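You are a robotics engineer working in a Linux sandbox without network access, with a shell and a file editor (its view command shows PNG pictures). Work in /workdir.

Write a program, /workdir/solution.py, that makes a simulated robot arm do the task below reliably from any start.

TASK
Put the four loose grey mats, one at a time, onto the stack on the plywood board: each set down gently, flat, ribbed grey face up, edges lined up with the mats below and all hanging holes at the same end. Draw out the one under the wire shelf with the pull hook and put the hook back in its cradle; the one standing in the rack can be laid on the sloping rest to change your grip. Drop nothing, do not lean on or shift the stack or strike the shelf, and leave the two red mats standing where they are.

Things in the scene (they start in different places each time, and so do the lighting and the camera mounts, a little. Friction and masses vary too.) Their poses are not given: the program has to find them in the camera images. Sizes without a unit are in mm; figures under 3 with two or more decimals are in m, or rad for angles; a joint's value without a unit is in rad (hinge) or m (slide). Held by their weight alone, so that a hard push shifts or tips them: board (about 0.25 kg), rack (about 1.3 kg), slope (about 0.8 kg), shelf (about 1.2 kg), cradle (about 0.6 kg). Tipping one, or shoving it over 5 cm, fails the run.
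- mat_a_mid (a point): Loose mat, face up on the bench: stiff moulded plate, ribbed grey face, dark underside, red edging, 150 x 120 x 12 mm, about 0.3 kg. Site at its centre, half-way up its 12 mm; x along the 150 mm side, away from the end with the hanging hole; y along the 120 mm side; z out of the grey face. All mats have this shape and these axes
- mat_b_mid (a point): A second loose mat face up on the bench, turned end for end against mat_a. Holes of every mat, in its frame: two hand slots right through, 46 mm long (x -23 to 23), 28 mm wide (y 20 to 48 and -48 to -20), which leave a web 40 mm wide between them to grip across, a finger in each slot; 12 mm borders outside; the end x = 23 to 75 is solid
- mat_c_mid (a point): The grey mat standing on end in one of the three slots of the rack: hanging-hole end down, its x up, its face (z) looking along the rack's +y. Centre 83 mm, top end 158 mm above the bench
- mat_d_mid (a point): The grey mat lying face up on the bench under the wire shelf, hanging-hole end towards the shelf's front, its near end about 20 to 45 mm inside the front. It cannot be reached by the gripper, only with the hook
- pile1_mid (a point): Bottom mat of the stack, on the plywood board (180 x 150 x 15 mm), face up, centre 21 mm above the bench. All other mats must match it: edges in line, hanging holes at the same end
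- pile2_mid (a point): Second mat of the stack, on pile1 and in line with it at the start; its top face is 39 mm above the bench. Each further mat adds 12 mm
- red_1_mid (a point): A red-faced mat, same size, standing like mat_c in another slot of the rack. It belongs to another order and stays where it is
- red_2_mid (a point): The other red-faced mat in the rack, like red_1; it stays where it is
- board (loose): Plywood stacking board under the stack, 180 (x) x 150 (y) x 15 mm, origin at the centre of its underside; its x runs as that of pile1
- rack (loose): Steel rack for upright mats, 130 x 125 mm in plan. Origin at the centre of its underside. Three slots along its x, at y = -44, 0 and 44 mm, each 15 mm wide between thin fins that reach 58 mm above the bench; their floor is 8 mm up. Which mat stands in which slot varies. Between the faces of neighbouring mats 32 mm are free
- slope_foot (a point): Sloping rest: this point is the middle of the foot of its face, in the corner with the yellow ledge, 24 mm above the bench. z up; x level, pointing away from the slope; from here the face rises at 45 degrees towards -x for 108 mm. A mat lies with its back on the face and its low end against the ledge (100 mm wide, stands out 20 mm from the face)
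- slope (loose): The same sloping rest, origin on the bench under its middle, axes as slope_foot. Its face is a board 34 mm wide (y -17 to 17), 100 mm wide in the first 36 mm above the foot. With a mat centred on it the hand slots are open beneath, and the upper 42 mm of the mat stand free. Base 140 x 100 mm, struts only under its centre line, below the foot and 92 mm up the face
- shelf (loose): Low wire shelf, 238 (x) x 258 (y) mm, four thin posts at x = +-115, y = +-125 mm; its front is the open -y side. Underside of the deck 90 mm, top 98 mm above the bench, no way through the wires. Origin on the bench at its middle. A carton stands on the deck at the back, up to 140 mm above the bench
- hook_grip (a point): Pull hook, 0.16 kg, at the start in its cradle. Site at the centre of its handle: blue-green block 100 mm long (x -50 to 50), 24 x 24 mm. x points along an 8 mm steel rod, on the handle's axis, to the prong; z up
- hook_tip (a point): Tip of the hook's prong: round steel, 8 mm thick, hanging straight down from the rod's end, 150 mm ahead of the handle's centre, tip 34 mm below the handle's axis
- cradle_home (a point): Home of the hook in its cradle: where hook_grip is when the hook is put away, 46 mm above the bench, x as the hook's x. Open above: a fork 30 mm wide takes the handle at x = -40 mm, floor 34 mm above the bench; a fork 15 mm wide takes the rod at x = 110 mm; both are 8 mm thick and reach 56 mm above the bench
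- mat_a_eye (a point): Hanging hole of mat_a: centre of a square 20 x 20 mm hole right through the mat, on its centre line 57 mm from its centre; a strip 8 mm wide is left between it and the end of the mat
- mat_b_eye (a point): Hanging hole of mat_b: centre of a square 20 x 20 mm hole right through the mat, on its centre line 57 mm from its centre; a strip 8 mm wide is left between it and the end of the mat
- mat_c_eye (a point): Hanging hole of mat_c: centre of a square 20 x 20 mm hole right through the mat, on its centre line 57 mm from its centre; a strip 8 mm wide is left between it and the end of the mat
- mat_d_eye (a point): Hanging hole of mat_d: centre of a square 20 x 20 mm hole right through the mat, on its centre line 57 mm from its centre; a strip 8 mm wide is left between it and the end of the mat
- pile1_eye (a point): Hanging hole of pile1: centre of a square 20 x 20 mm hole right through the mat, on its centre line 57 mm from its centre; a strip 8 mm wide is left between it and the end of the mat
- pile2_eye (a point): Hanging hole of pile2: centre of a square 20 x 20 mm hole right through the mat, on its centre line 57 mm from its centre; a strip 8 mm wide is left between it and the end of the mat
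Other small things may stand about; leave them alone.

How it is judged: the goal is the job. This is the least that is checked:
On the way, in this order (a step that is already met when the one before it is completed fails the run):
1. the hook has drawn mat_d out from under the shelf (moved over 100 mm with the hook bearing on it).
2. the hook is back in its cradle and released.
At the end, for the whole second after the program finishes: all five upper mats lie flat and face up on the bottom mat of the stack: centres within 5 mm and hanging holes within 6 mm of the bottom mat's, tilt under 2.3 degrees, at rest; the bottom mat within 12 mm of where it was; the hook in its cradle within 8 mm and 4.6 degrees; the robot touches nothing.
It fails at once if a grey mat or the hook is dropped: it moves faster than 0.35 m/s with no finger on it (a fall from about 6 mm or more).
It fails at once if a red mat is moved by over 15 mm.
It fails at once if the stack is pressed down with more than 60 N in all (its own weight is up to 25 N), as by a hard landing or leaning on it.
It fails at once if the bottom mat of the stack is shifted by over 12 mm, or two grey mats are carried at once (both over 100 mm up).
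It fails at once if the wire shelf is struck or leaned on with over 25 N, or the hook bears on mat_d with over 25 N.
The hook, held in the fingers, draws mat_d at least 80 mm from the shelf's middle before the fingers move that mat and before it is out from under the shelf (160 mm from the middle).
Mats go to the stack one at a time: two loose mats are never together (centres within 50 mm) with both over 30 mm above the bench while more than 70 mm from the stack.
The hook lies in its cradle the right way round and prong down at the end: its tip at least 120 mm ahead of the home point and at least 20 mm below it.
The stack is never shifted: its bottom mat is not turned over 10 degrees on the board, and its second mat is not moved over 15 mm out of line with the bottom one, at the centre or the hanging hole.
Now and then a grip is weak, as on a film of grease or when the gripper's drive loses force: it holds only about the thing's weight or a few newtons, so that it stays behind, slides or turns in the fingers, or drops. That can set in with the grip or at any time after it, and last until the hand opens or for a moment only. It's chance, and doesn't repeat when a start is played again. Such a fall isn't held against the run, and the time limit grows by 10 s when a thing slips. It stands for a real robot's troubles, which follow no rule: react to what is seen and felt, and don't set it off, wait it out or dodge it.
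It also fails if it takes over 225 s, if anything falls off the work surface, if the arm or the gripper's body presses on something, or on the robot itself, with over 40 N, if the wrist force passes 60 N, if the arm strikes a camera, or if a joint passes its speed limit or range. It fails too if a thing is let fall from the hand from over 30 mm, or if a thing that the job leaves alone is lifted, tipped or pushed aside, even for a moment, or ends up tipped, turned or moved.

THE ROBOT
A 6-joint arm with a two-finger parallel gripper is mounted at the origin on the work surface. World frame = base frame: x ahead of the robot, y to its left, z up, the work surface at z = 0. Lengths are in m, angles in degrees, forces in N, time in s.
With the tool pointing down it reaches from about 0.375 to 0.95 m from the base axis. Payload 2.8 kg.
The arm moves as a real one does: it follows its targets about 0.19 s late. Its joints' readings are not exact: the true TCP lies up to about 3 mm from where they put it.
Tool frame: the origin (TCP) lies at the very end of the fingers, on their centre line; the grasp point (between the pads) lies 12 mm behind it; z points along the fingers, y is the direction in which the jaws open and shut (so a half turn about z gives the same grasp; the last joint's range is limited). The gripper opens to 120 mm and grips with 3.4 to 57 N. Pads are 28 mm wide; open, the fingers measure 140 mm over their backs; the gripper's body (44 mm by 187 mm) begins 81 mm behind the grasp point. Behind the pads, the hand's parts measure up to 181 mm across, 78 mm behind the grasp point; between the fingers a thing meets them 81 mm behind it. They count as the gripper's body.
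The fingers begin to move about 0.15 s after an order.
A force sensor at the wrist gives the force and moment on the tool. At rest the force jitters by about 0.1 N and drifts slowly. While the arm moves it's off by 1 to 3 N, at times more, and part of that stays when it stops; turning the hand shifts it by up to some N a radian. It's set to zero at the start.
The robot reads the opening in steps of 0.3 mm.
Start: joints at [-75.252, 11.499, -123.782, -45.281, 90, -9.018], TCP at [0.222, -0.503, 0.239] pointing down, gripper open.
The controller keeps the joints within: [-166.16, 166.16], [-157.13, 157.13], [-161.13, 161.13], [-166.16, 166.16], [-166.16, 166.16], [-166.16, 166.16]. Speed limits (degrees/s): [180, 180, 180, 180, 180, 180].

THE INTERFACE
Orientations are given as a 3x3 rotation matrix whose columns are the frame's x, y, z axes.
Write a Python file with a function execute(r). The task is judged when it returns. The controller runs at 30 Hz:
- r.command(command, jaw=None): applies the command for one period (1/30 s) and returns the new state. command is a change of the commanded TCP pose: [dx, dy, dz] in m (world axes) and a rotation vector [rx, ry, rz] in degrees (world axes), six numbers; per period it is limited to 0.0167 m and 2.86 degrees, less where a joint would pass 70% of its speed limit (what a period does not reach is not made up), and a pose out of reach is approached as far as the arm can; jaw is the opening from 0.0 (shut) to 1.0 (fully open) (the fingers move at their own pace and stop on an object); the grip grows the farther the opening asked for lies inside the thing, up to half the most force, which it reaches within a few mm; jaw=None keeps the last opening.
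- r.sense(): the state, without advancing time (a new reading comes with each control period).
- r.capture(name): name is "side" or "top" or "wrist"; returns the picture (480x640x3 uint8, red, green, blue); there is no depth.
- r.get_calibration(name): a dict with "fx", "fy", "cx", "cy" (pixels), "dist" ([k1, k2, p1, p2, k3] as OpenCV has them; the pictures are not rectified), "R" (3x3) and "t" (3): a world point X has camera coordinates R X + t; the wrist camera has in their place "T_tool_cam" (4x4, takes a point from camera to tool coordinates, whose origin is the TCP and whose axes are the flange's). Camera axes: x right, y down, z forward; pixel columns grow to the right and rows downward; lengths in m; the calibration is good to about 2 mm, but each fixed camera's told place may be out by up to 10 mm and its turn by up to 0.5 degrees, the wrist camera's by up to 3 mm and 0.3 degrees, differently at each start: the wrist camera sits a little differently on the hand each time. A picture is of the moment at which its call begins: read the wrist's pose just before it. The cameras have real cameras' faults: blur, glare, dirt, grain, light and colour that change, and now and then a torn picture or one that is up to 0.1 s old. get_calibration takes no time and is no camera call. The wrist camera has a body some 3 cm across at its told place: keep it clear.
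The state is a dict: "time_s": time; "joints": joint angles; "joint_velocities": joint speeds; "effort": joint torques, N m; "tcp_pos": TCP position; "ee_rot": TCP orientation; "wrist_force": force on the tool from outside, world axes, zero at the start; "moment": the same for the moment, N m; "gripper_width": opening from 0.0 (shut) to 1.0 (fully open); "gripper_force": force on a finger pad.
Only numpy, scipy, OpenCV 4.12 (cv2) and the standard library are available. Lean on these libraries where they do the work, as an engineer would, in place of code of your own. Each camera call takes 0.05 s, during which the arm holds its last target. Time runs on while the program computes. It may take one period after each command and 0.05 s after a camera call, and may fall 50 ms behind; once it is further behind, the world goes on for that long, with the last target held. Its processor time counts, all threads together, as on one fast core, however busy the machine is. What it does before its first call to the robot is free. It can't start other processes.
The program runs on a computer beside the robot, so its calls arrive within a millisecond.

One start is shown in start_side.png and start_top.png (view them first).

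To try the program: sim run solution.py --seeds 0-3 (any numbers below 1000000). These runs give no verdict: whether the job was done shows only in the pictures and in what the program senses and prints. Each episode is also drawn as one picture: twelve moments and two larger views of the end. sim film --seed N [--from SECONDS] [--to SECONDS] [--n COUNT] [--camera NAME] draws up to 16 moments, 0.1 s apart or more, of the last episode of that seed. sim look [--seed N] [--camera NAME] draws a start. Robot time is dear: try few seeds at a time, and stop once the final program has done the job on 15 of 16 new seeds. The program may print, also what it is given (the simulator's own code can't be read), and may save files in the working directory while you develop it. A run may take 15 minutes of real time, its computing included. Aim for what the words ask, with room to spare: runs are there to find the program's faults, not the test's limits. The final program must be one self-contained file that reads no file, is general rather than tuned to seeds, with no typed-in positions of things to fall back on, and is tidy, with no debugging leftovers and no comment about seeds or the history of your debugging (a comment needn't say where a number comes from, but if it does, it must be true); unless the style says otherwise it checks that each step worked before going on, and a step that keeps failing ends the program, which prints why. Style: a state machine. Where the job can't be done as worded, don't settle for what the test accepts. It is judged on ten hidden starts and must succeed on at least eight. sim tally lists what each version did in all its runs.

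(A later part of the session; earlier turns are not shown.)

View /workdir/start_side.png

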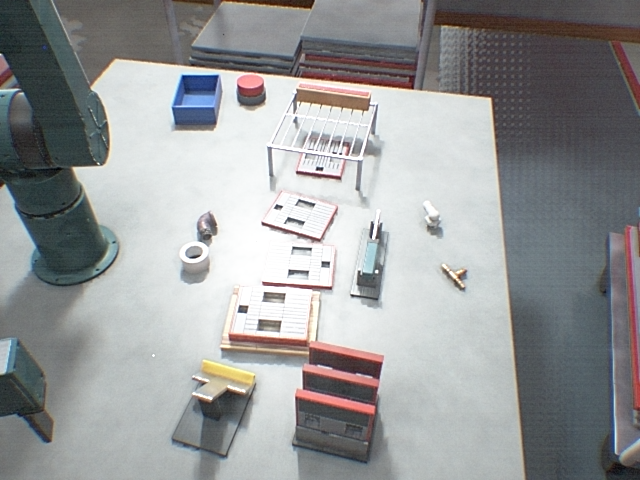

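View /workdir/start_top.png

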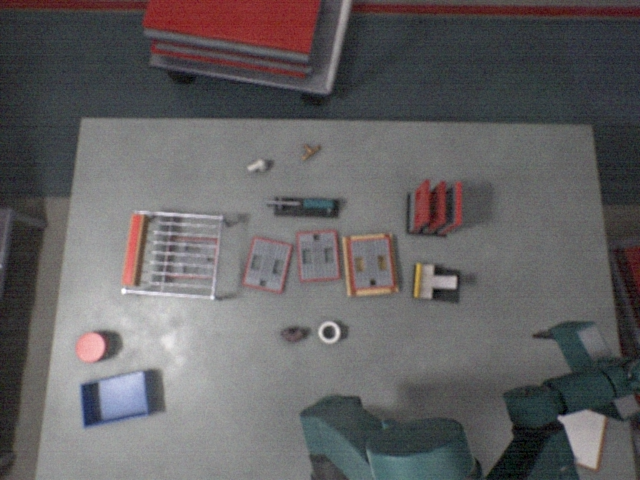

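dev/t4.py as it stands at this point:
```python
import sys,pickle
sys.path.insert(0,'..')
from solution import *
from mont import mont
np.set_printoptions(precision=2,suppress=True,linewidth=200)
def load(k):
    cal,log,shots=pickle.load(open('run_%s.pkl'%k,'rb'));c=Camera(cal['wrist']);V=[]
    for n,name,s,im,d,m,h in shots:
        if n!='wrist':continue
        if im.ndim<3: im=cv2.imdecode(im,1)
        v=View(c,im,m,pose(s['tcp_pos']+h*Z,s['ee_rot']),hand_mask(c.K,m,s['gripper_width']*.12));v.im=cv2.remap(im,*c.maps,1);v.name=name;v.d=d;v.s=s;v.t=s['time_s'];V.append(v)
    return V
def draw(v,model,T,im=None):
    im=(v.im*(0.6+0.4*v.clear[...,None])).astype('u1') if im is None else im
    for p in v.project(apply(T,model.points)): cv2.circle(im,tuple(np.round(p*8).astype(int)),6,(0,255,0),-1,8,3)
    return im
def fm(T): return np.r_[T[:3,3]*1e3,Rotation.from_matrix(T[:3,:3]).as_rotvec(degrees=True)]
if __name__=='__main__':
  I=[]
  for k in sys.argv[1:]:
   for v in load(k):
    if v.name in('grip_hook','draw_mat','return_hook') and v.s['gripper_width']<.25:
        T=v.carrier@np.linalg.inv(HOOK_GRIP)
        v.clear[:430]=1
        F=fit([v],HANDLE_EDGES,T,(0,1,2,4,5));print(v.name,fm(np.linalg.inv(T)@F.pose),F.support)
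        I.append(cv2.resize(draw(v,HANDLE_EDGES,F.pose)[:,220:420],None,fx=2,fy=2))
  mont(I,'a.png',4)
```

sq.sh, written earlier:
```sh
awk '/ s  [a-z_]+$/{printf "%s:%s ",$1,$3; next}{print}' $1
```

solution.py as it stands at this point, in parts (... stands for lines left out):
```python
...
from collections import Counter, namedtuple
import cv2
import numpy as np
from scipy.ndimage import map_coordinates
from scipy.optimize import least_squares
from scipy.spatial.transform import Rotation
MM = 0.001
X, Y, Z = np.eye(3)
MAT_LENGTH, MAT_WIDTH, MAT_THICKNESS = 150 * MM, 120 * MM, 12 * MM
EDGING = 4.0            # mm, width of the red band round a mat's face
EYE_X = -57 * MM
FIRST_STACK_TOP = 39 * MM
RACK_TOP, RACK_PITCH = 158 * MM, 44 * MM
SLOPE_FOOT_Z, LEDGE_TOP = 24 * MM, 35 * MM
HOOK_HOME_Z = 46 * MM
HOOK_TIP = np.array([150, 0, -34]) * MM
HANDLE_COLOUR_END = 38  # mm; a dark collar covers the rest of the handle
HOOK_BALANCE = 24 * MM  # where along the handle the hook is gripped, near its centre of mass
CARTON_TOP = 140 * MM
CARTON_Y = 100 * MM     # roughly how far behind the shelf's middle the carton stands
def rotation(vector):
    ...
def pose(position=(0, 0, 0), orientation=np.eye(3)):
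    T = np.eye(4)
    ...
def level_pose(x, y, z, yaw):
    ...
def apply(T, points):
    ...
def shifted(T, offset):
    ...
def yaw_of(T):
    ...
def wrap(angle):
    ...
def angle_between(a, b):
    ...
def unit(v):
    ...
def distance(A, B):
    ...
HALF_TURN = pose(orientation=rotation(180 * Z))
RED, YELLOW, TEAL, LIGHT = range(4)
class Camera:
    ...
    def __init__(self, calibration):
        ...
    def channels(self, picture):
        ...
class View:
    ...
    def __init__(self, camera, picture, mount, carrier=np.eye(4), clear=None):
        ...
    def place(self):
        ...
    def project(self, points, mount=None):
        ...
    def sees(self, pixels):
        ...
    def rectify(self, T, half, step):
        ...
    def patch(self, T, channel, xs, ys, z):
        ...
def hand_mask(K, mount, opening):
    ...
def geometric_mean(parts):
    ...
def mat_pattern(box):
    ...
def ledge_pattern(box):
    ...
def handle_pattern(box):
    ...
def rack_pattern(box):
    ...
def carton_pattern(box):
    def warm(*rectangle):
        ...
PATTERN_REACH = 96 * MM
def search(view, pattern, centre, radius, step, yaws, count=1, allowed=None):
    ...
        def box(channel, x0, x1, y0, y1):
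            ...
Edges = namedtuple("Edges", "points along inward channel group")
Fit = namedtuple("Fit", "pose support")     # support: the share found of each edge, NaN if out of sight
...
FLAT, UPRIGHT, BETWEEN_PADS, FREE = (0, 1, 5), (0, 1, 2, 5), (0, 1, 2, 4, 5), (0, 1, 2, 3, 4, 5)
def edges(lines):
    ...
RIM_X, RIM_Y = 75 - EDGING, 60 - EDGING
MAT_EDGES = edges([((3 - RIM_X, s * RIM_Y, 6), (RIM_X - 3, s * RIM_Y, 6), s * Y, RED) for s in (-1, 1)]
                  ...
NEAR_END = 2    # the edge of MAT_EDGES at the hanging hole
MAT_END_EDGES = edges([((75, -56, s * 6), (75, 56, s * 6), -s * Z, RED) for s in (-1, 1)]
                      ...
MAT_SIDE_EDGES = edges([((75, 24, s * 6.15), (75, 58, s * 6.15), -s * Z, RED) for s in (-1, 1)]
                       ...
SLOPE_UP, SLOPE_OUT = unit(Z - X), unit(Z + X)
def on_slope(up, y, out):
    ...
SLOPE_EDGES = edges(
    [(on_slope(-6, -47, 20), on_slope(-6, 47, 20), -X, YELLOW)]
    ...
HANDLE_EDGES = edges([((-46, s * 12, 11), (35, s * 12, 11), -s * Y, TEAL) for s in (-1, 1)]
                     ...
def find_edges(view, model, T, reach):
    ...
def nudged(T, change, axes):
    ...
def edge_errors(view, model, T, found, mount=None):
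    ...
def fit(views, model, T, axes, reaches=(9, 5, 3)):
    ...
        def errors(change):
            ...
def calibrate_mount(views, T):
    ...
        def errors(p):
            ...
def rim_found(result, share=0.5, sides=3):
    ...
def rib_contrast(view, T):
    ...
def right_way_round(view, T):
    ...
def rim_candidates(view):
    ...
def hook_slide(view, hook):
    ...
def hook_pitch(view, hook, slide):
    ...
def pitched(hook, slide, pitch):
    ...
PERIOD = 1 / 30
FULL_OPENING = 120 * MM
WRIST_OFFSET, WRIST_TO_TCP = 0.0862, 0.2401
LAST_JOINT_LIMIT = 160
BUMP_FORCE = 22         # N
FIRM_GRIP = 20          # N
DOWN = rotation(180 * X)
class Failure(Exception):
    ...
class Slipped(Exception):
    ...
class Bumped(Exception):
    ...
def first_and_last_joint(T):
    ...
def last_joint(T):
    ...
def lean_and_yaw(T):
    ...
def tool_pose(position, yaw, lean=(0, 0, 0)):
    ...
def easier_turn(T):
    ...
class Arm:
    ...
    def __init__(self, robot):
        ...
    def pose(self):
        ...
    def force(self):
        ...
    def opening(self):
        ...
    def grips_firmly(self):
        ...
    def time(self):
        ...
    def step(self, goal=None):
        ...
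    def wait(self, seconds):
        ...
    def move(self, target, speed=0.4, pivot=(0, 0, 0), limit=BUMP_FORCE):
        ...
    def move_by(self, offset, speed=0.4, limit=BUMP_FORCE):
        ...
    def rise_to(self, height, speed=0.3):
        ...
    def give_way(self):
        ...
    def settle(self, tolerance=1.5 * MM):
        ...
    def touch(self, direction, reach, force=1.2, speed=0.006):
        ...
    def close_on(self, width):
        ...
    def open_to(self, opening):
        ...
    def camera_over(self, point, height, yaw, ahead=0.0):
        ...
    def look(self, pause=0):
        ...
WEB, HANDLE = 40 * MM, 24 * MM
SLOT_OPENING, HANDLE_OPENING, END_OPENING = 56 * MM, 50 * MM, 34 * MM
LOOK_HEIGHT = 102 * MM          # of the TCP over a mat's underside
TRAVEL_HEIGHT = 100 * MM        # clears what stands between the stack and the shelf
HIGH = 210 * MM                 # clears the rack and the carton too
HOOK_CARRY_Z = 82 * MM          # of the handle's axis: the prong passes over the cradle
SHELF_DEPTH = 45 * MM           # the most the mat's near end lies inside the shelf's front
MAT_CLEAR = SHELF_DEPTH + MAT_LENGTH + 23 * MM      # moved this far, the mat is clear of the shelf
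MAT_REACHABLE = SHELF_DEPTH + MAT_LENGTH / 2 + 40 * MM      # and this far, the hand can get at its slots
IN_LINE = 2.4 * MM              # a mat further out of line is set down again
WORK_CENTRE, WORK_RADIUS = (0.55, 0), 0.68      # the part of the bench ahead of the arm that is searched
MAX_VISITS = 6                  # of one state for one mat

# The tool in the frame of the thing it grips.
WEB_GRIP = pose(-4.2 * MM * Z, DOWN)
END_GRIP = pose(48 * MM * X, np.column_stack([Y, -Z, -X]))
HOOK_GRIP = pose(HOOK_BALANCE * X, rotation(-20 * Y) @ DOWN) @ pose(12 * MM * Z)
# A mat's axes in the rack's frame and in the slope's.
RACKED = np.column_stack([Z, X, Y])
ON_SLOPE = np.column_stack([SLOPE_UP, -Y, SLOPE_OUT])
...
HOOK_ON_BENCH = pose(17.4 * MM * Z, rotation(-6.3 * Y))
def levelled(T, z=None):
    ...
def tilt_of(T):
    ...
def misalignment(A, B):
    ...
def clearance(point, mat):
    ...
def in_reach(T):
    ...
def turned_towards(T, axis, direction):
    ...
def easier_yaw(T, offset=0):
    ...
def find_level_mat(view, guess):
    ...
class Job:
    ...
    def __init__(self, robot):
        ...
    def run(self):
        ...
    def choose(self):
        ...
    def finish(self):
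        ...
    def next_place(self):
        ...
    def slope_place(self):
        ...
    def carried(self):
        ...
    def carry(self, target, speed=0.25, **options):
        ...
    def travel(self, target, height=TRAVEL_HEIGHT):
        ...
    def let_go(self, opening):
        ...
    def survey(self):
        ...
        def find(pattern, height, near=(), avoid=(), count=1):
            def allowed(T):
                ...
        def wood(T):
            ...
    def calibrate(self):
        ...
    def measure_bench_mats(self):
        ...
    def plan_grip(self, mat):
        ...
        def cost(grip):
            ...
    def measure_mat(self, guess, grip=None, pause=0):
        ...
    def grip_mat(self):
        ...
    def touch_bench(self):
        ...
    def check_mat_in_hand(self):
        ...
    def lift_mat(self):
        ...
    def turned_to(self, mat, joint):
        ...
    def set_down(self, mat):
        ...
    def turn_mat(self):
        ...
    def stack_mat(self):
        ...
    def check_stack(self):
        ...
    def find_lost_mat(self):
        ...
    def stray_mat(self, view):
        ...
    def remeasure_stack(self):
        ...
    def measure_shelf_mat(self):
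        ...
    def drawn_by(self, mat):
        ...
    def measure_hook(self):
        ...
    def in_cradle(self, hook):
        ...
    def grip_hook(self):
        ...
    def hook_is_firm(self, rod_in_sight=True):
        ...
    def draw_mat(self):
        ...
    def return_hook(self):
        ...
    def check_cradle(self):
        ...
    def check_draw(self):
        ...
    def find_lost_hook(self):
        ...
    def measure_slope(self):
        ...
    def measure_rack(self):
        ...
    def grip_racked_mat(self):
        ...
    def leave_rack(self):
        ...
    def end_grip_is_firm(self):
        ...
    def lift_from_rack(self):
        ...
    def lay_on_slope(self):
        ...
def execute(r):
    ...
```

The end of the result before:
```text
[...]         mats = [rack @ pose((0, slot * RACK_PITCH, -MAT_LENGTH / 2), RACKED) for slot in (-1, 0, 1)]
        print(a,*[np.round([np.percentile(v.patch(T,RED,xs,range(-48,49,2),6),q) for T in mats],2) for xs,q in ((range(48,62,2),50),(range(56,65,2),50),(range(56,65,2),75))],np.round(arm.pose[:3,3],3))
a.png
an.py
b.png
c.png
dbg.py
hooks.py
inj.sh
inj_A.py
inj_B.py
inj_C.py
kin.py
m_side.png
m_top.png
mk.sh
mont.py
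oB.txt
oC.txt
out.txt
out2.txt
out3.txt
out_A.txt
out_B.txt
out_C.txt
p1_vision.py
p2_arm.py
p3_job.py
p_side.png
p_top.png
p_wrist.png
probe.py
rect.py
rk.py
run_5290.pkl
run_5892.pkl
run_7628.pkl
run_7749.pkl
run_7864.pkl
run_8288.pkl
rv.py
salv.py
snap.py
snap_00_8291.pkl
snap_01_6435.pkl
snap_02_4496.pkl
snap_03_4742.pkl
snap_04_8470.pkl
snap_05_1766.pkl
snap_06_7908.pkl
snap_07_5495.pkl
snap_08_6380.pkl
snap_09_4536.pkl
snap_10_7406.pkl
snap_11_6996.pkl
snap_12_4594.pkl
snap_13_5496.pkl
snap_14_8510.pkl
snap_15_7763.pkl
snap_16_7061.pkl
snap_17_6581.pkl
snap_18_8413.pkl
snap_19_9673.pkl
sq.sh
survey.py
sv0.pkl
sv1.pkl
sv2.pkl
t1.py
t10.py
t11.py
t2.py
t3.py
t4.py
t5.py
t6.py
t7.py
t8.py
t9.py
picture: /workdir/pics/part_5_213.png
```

```bash
cd /workdir && sed 's/^MAX_VISITS = 6/MAX_VISITS = 3/' dev/dbg.py > dev/dbg3.py && sim run dev/dbg3.py --seeds 212,214 > dev/out4.txt 2>&1; sh dev/sq.sh dev/out4.txt
```

View /workdir/pics/part_5_213.png

```text
seed 212: ran (25.8 s, 1.43 s of it while the program computed)
  peaks (forces smoothed over 0.04 s; joint_speed as a share of its limit): {'wrist_N': 1.95, 'joint_speed': 0.43}
  printed:
0.0:survey 0.0:calibrate 9.1:calibrate 16.7:calibrate 24.3:calibrate     stopped: step 'calibrate' keeps failing
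    LOG 8874 mount [0. 0. 0.] h 0.0
seed 214: ran (97.74 s, 1.62 s of it while the program computed)
  peaks (forces smoothed over 0.04 s; joint_speed as a share of its limit): {'wrist_N': 8.58, 'joint_speed': 0.6}
  printed:
0.0:survey 0.0:calibrate 9.2:measure_bench_mats 11.2:choose 11.2:grip_mat 17.1:lift_mat 21.2:stack_mat 25.5:check_stack               out of line by 1.0 mm
26.8:choose 26.8:grip_mat 32.5:lift_mat 33.7:stack_mat 38.5:check_stack               out of line by 0.9 mm
39.8:choose 39.8:measure_shelf_mat 42.8:grip_hook 48.7:draw_mat 57.5:return_hook 63.8:check_cradle 65.1:check_draw 66.8:grip_mat 69.8:lift_mat 72.9:stack_mat 78.0:check_stack               out of line by 0.6 mm
79.4:choose 79.4:measure_slope 80.8:measure_rack 86.1:measure_rack 91.2:measure_rack 96.3:measure_rack     stopped: step 'measure_rack' keeps failing
    LOG 7650 mount [ 0.16 -1.95  0.74] h 0.38893322667264524
seed 212 drawn, picture: /workdir/pics/film_64_212.png
seed 214 drawn, picture: /workdir/pics/film_64_214.png
2 run
```

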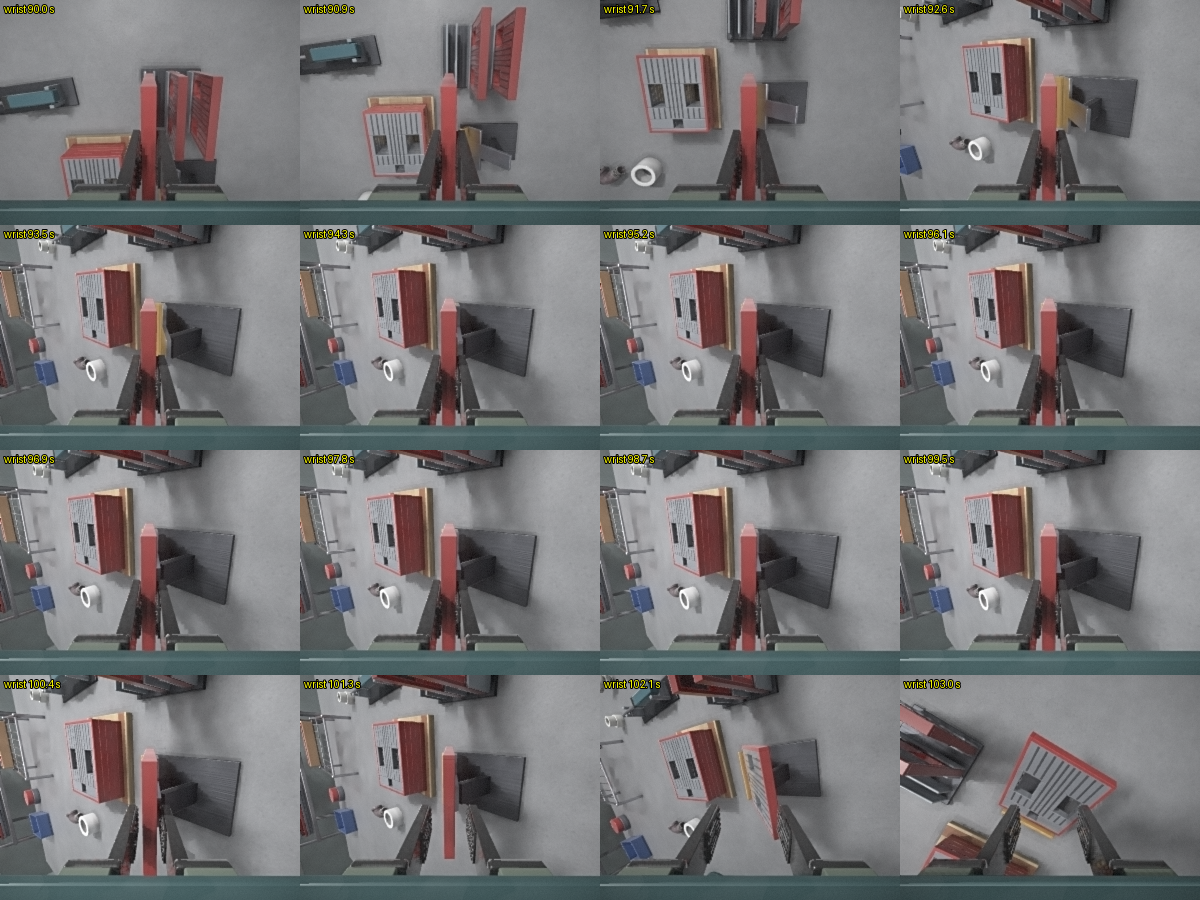

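```bash
cd /workdir/dev && cat > t12.py <<'E'
from t4 import *
V=load('8874');I=[]
for v in V[:3]:
    g=v.d['stack'];print('guess',fm(g))
    face = g[:3, 3] + MAT_THICKNESS / 2 * Z
    for rough in search(v, mat_pattern, face, 0.04, 2 * MM, yaw_of(g) + np.arange(-15, 16, 3), count=2):
        res = fit([v], MAT_EDGES, levelled(rough, g[2, 3]), UPRIGHT)
        print(fm(rough),fm(res.pose),res.support,rib_contrast(v,res.pose),rib_contrast(v,res.pose@HALF_TURN))
        I.append(draw(v,MAT_EDGES,res.pose))
r=find_level_mat(V[0],V[0].d['stack']);print(r)
if r is not None:
    m,s=calibrate_mount(V[:3],r);print(fm(np.linalg.inv(V[0].mount)@m),fm(s))
    for v in V[:3]: v.mount=m;print(fit([v],MAT_EDGES,s,FLAT,(3,)).support);I.append(draw(v,MAT_EDGES,s))
V=[v for v in load('7650') if v.name=='measure_rack']
for k,v in enumerate(V[:6]):
    if k%3==1:
        rough=v.d['rack'];rack=turned_towards(rough,1,(v.d['stack']-rough)[:3,3]);print(fm(rack))
        mats = [rack @ pose((0, slot * RACK_PITCH, -MAT_LENGTH / 2), RACKED) for slot in (-1, 0, 1)]
        print([np.percentile(v.patch(T, RED, range(56, 65, 2), range(-48, 49, 2), 6), 75) for T in mats])
        im=v.im.copy()
        for T in mats:
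            for p in v.project(apply(T,np.array([(x,y,6) for x in(56,64) for y in range(-48,49,8)])*MM)): cv2.circle(im,tuple(p.round().astype(int)),1,(0,255,0),-1)
        I.append(im)
    elif k==0: I.append(v.im)
mont(I,'a.png',3)
E
python3 t12.py
```

View /workdir/dev/a.png

```text
guess [ 474.19 -120.58   33.      0.      0.      6.  ]
[ 468.96 -109.07   39.      0.      0.      6.  ] [ 469.63 -109.29   33.68    0.      0.      5.41] [1. 1. 1. 1.] 0.3461012 -0.0031080842
guess [ 474.19 -120.58   33.      0.      0.      6.  ]
[ 465.4  -113.47   39.      0.      0.      6.  ] [ 465.38 -114.1    34.15    0.      0.      5.41] [1. 1. 1. 1.] 0.3666943 -0.0062074065
guess [ 474.19 -120.58   33.      0.      0.      6.  ]
[ 470.   -119.01   39.      0.      0.      6.  ] [ 469.2  -119.04   34.37    0.      0.      5.38] [1. 1. 1. 1.] 0.379913 -0.004130423
[[ 1.   -0.09  0.    0.47]
 [ 0.09  1.    0.   -0.11]
 [ 0.    0.    1.    0.03]
 [ 0.    0.    0.    1.  ]]
[ -0.75  -9.46   7.4   -2.22   0.51 -12.17] [ 457.57 -107.98   33.      0.      0.     17.37]
[0.94 0.88 0.81 0.  ]
[0.18 0.85 0.62 0.92]
[0.24 0.94 0.77 0.  ]
[ 632.18 -265.39  158.      0.      0.      3.  ]
[np.float32(0.5246762), np.float32(0.30374753), np.float32(0.438662)]
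[ 630.28 -267.49  158.      0.      0.      3.  ]
[np.float32(0.56784695), np.float32(0.31897852), np.float32(0.47156206)]
```

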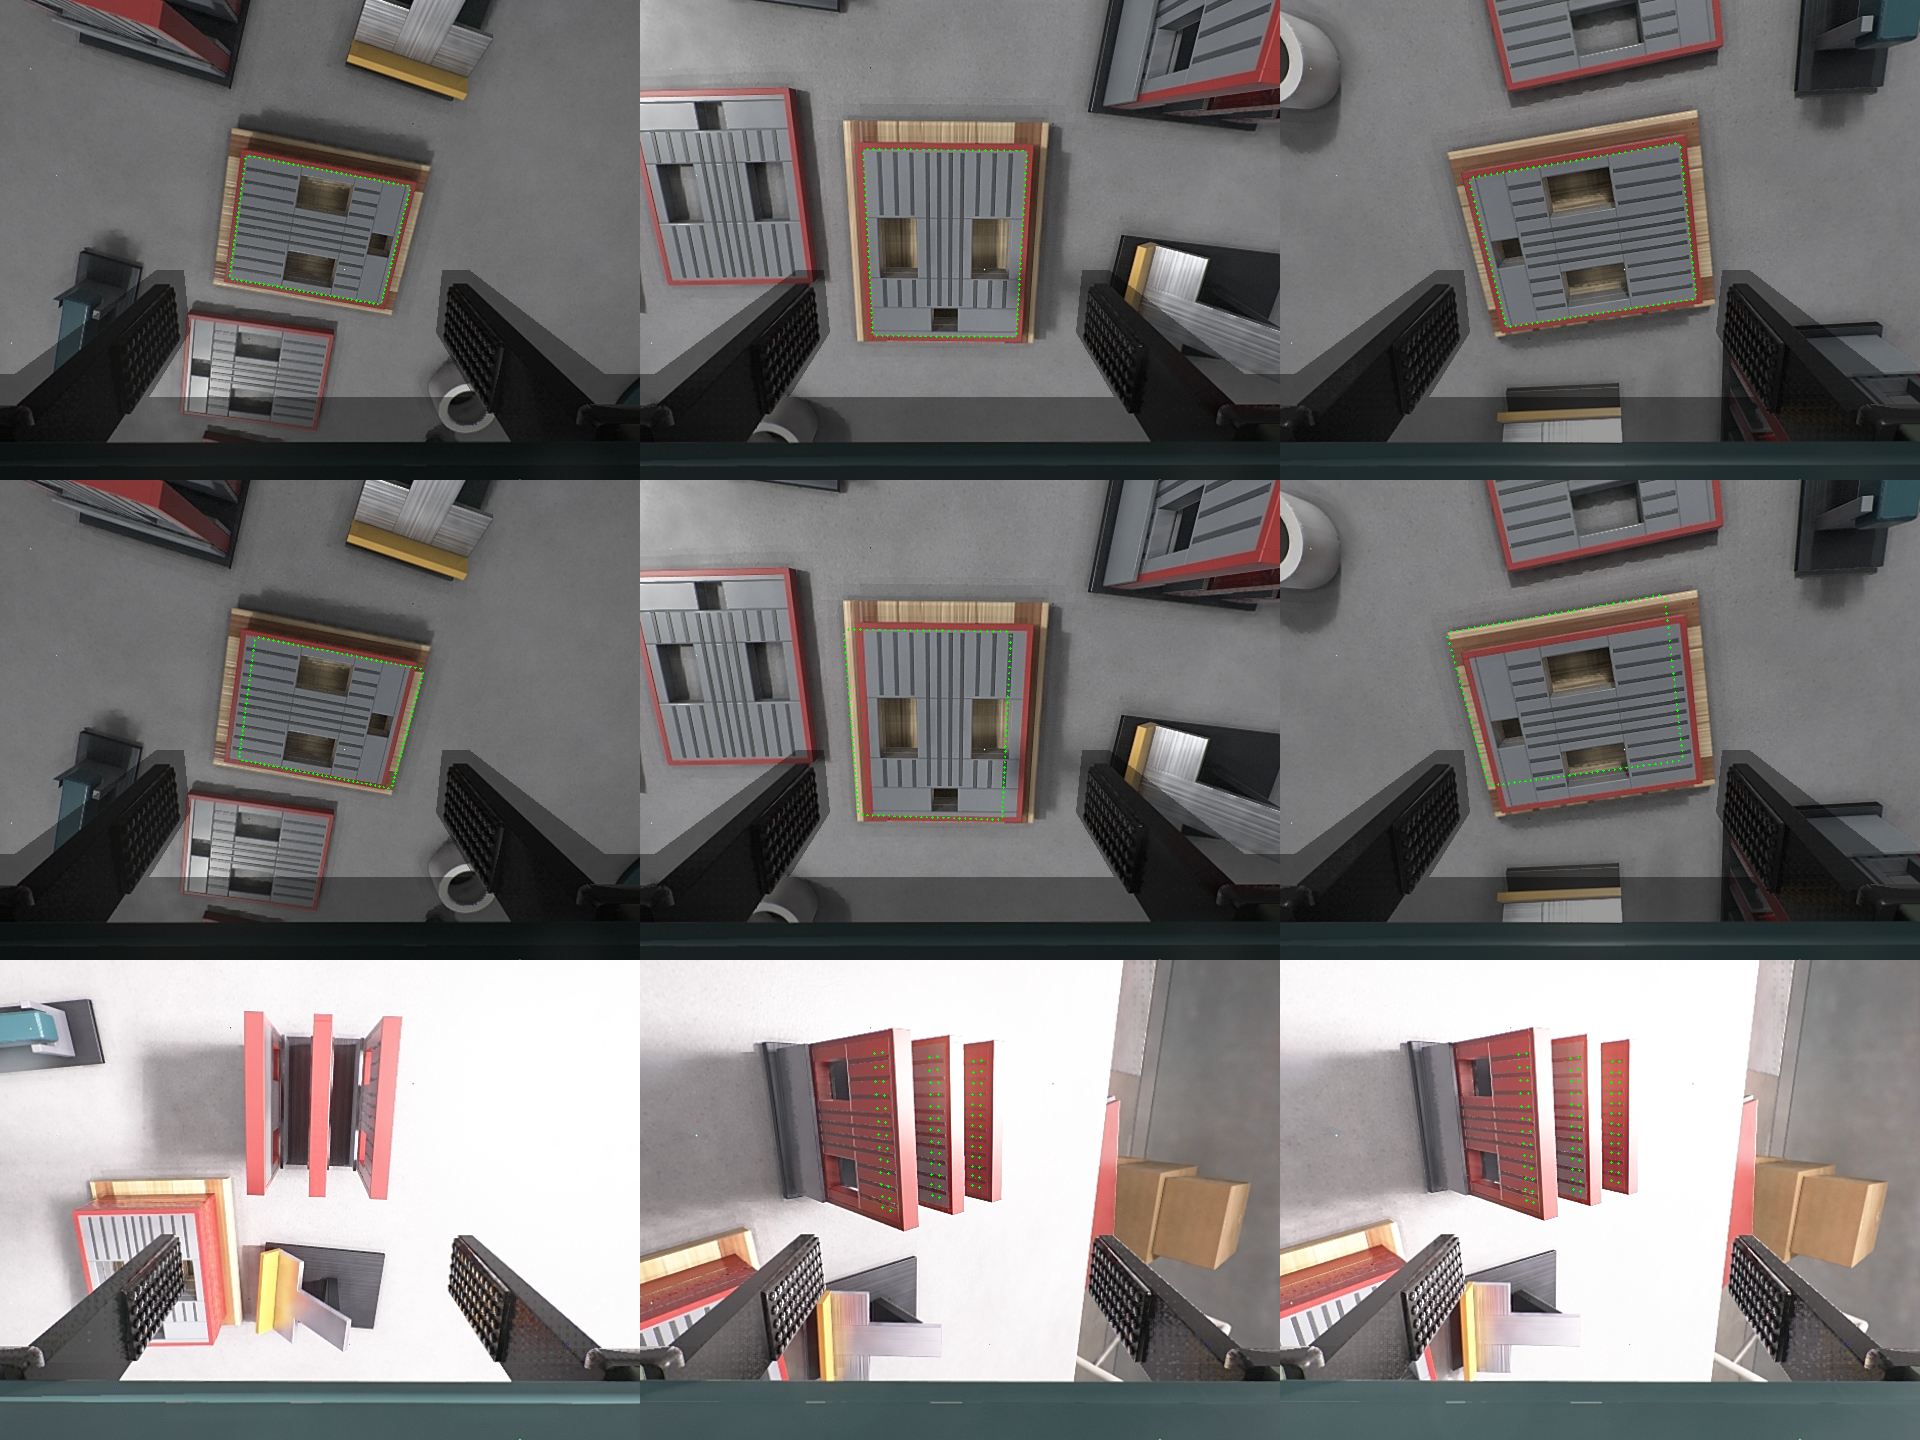

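```bash
cd /workdir/dev && cat > t13.py <<'E'
from t4 import *
import glob
I=[]
for f in sorted(glob.glob('run_*.pkl')):
  k=f[4:-4]
  V=[v for v in load(k) if v.name=='measure_rack']
  for v in V:
    if angle_between(v.carrier[:3,2],-Z)<15: continue
    rough=v.d['rack'];rack=turned_towards(rough,1,(v.d['stack']-rough)[:3,3])
    if (v.place[:3,3]-rack[:3,3])@rack[:3,1]<0: continue
    c=v.project(rack[:3,3]-.02*Z).astype(int)
    print(k,v.t,angle_between(v.carrier[:3,2],-Z))
    I.append(cv2.resize(v.im[max(c[1]-110,0):c[1]+110,c[0]-110:c[0]+110],(600,600),interpolation=cv2.INTER_CUBIC))
mont(I[:12],'a.png',3)
E
python3 t13.py
```

View /workdir/dev/a.png

```text
5290 102.5083 26.904598793941148
5892 91.225 26.897442486701085
5892 95.2167 26.98601891328711
5892 99.3 26.989312599479142
7628 90.175 26.924319991533412
7650 84.0083 45.90481873612933
7650 89.1417 45.970765358696205
7650 94.1583 45.95657444631697
7749 83.3 26.921728050334597
7864 82.1667 26.843118175244488
8288 83.0417 26.90863005661625
```

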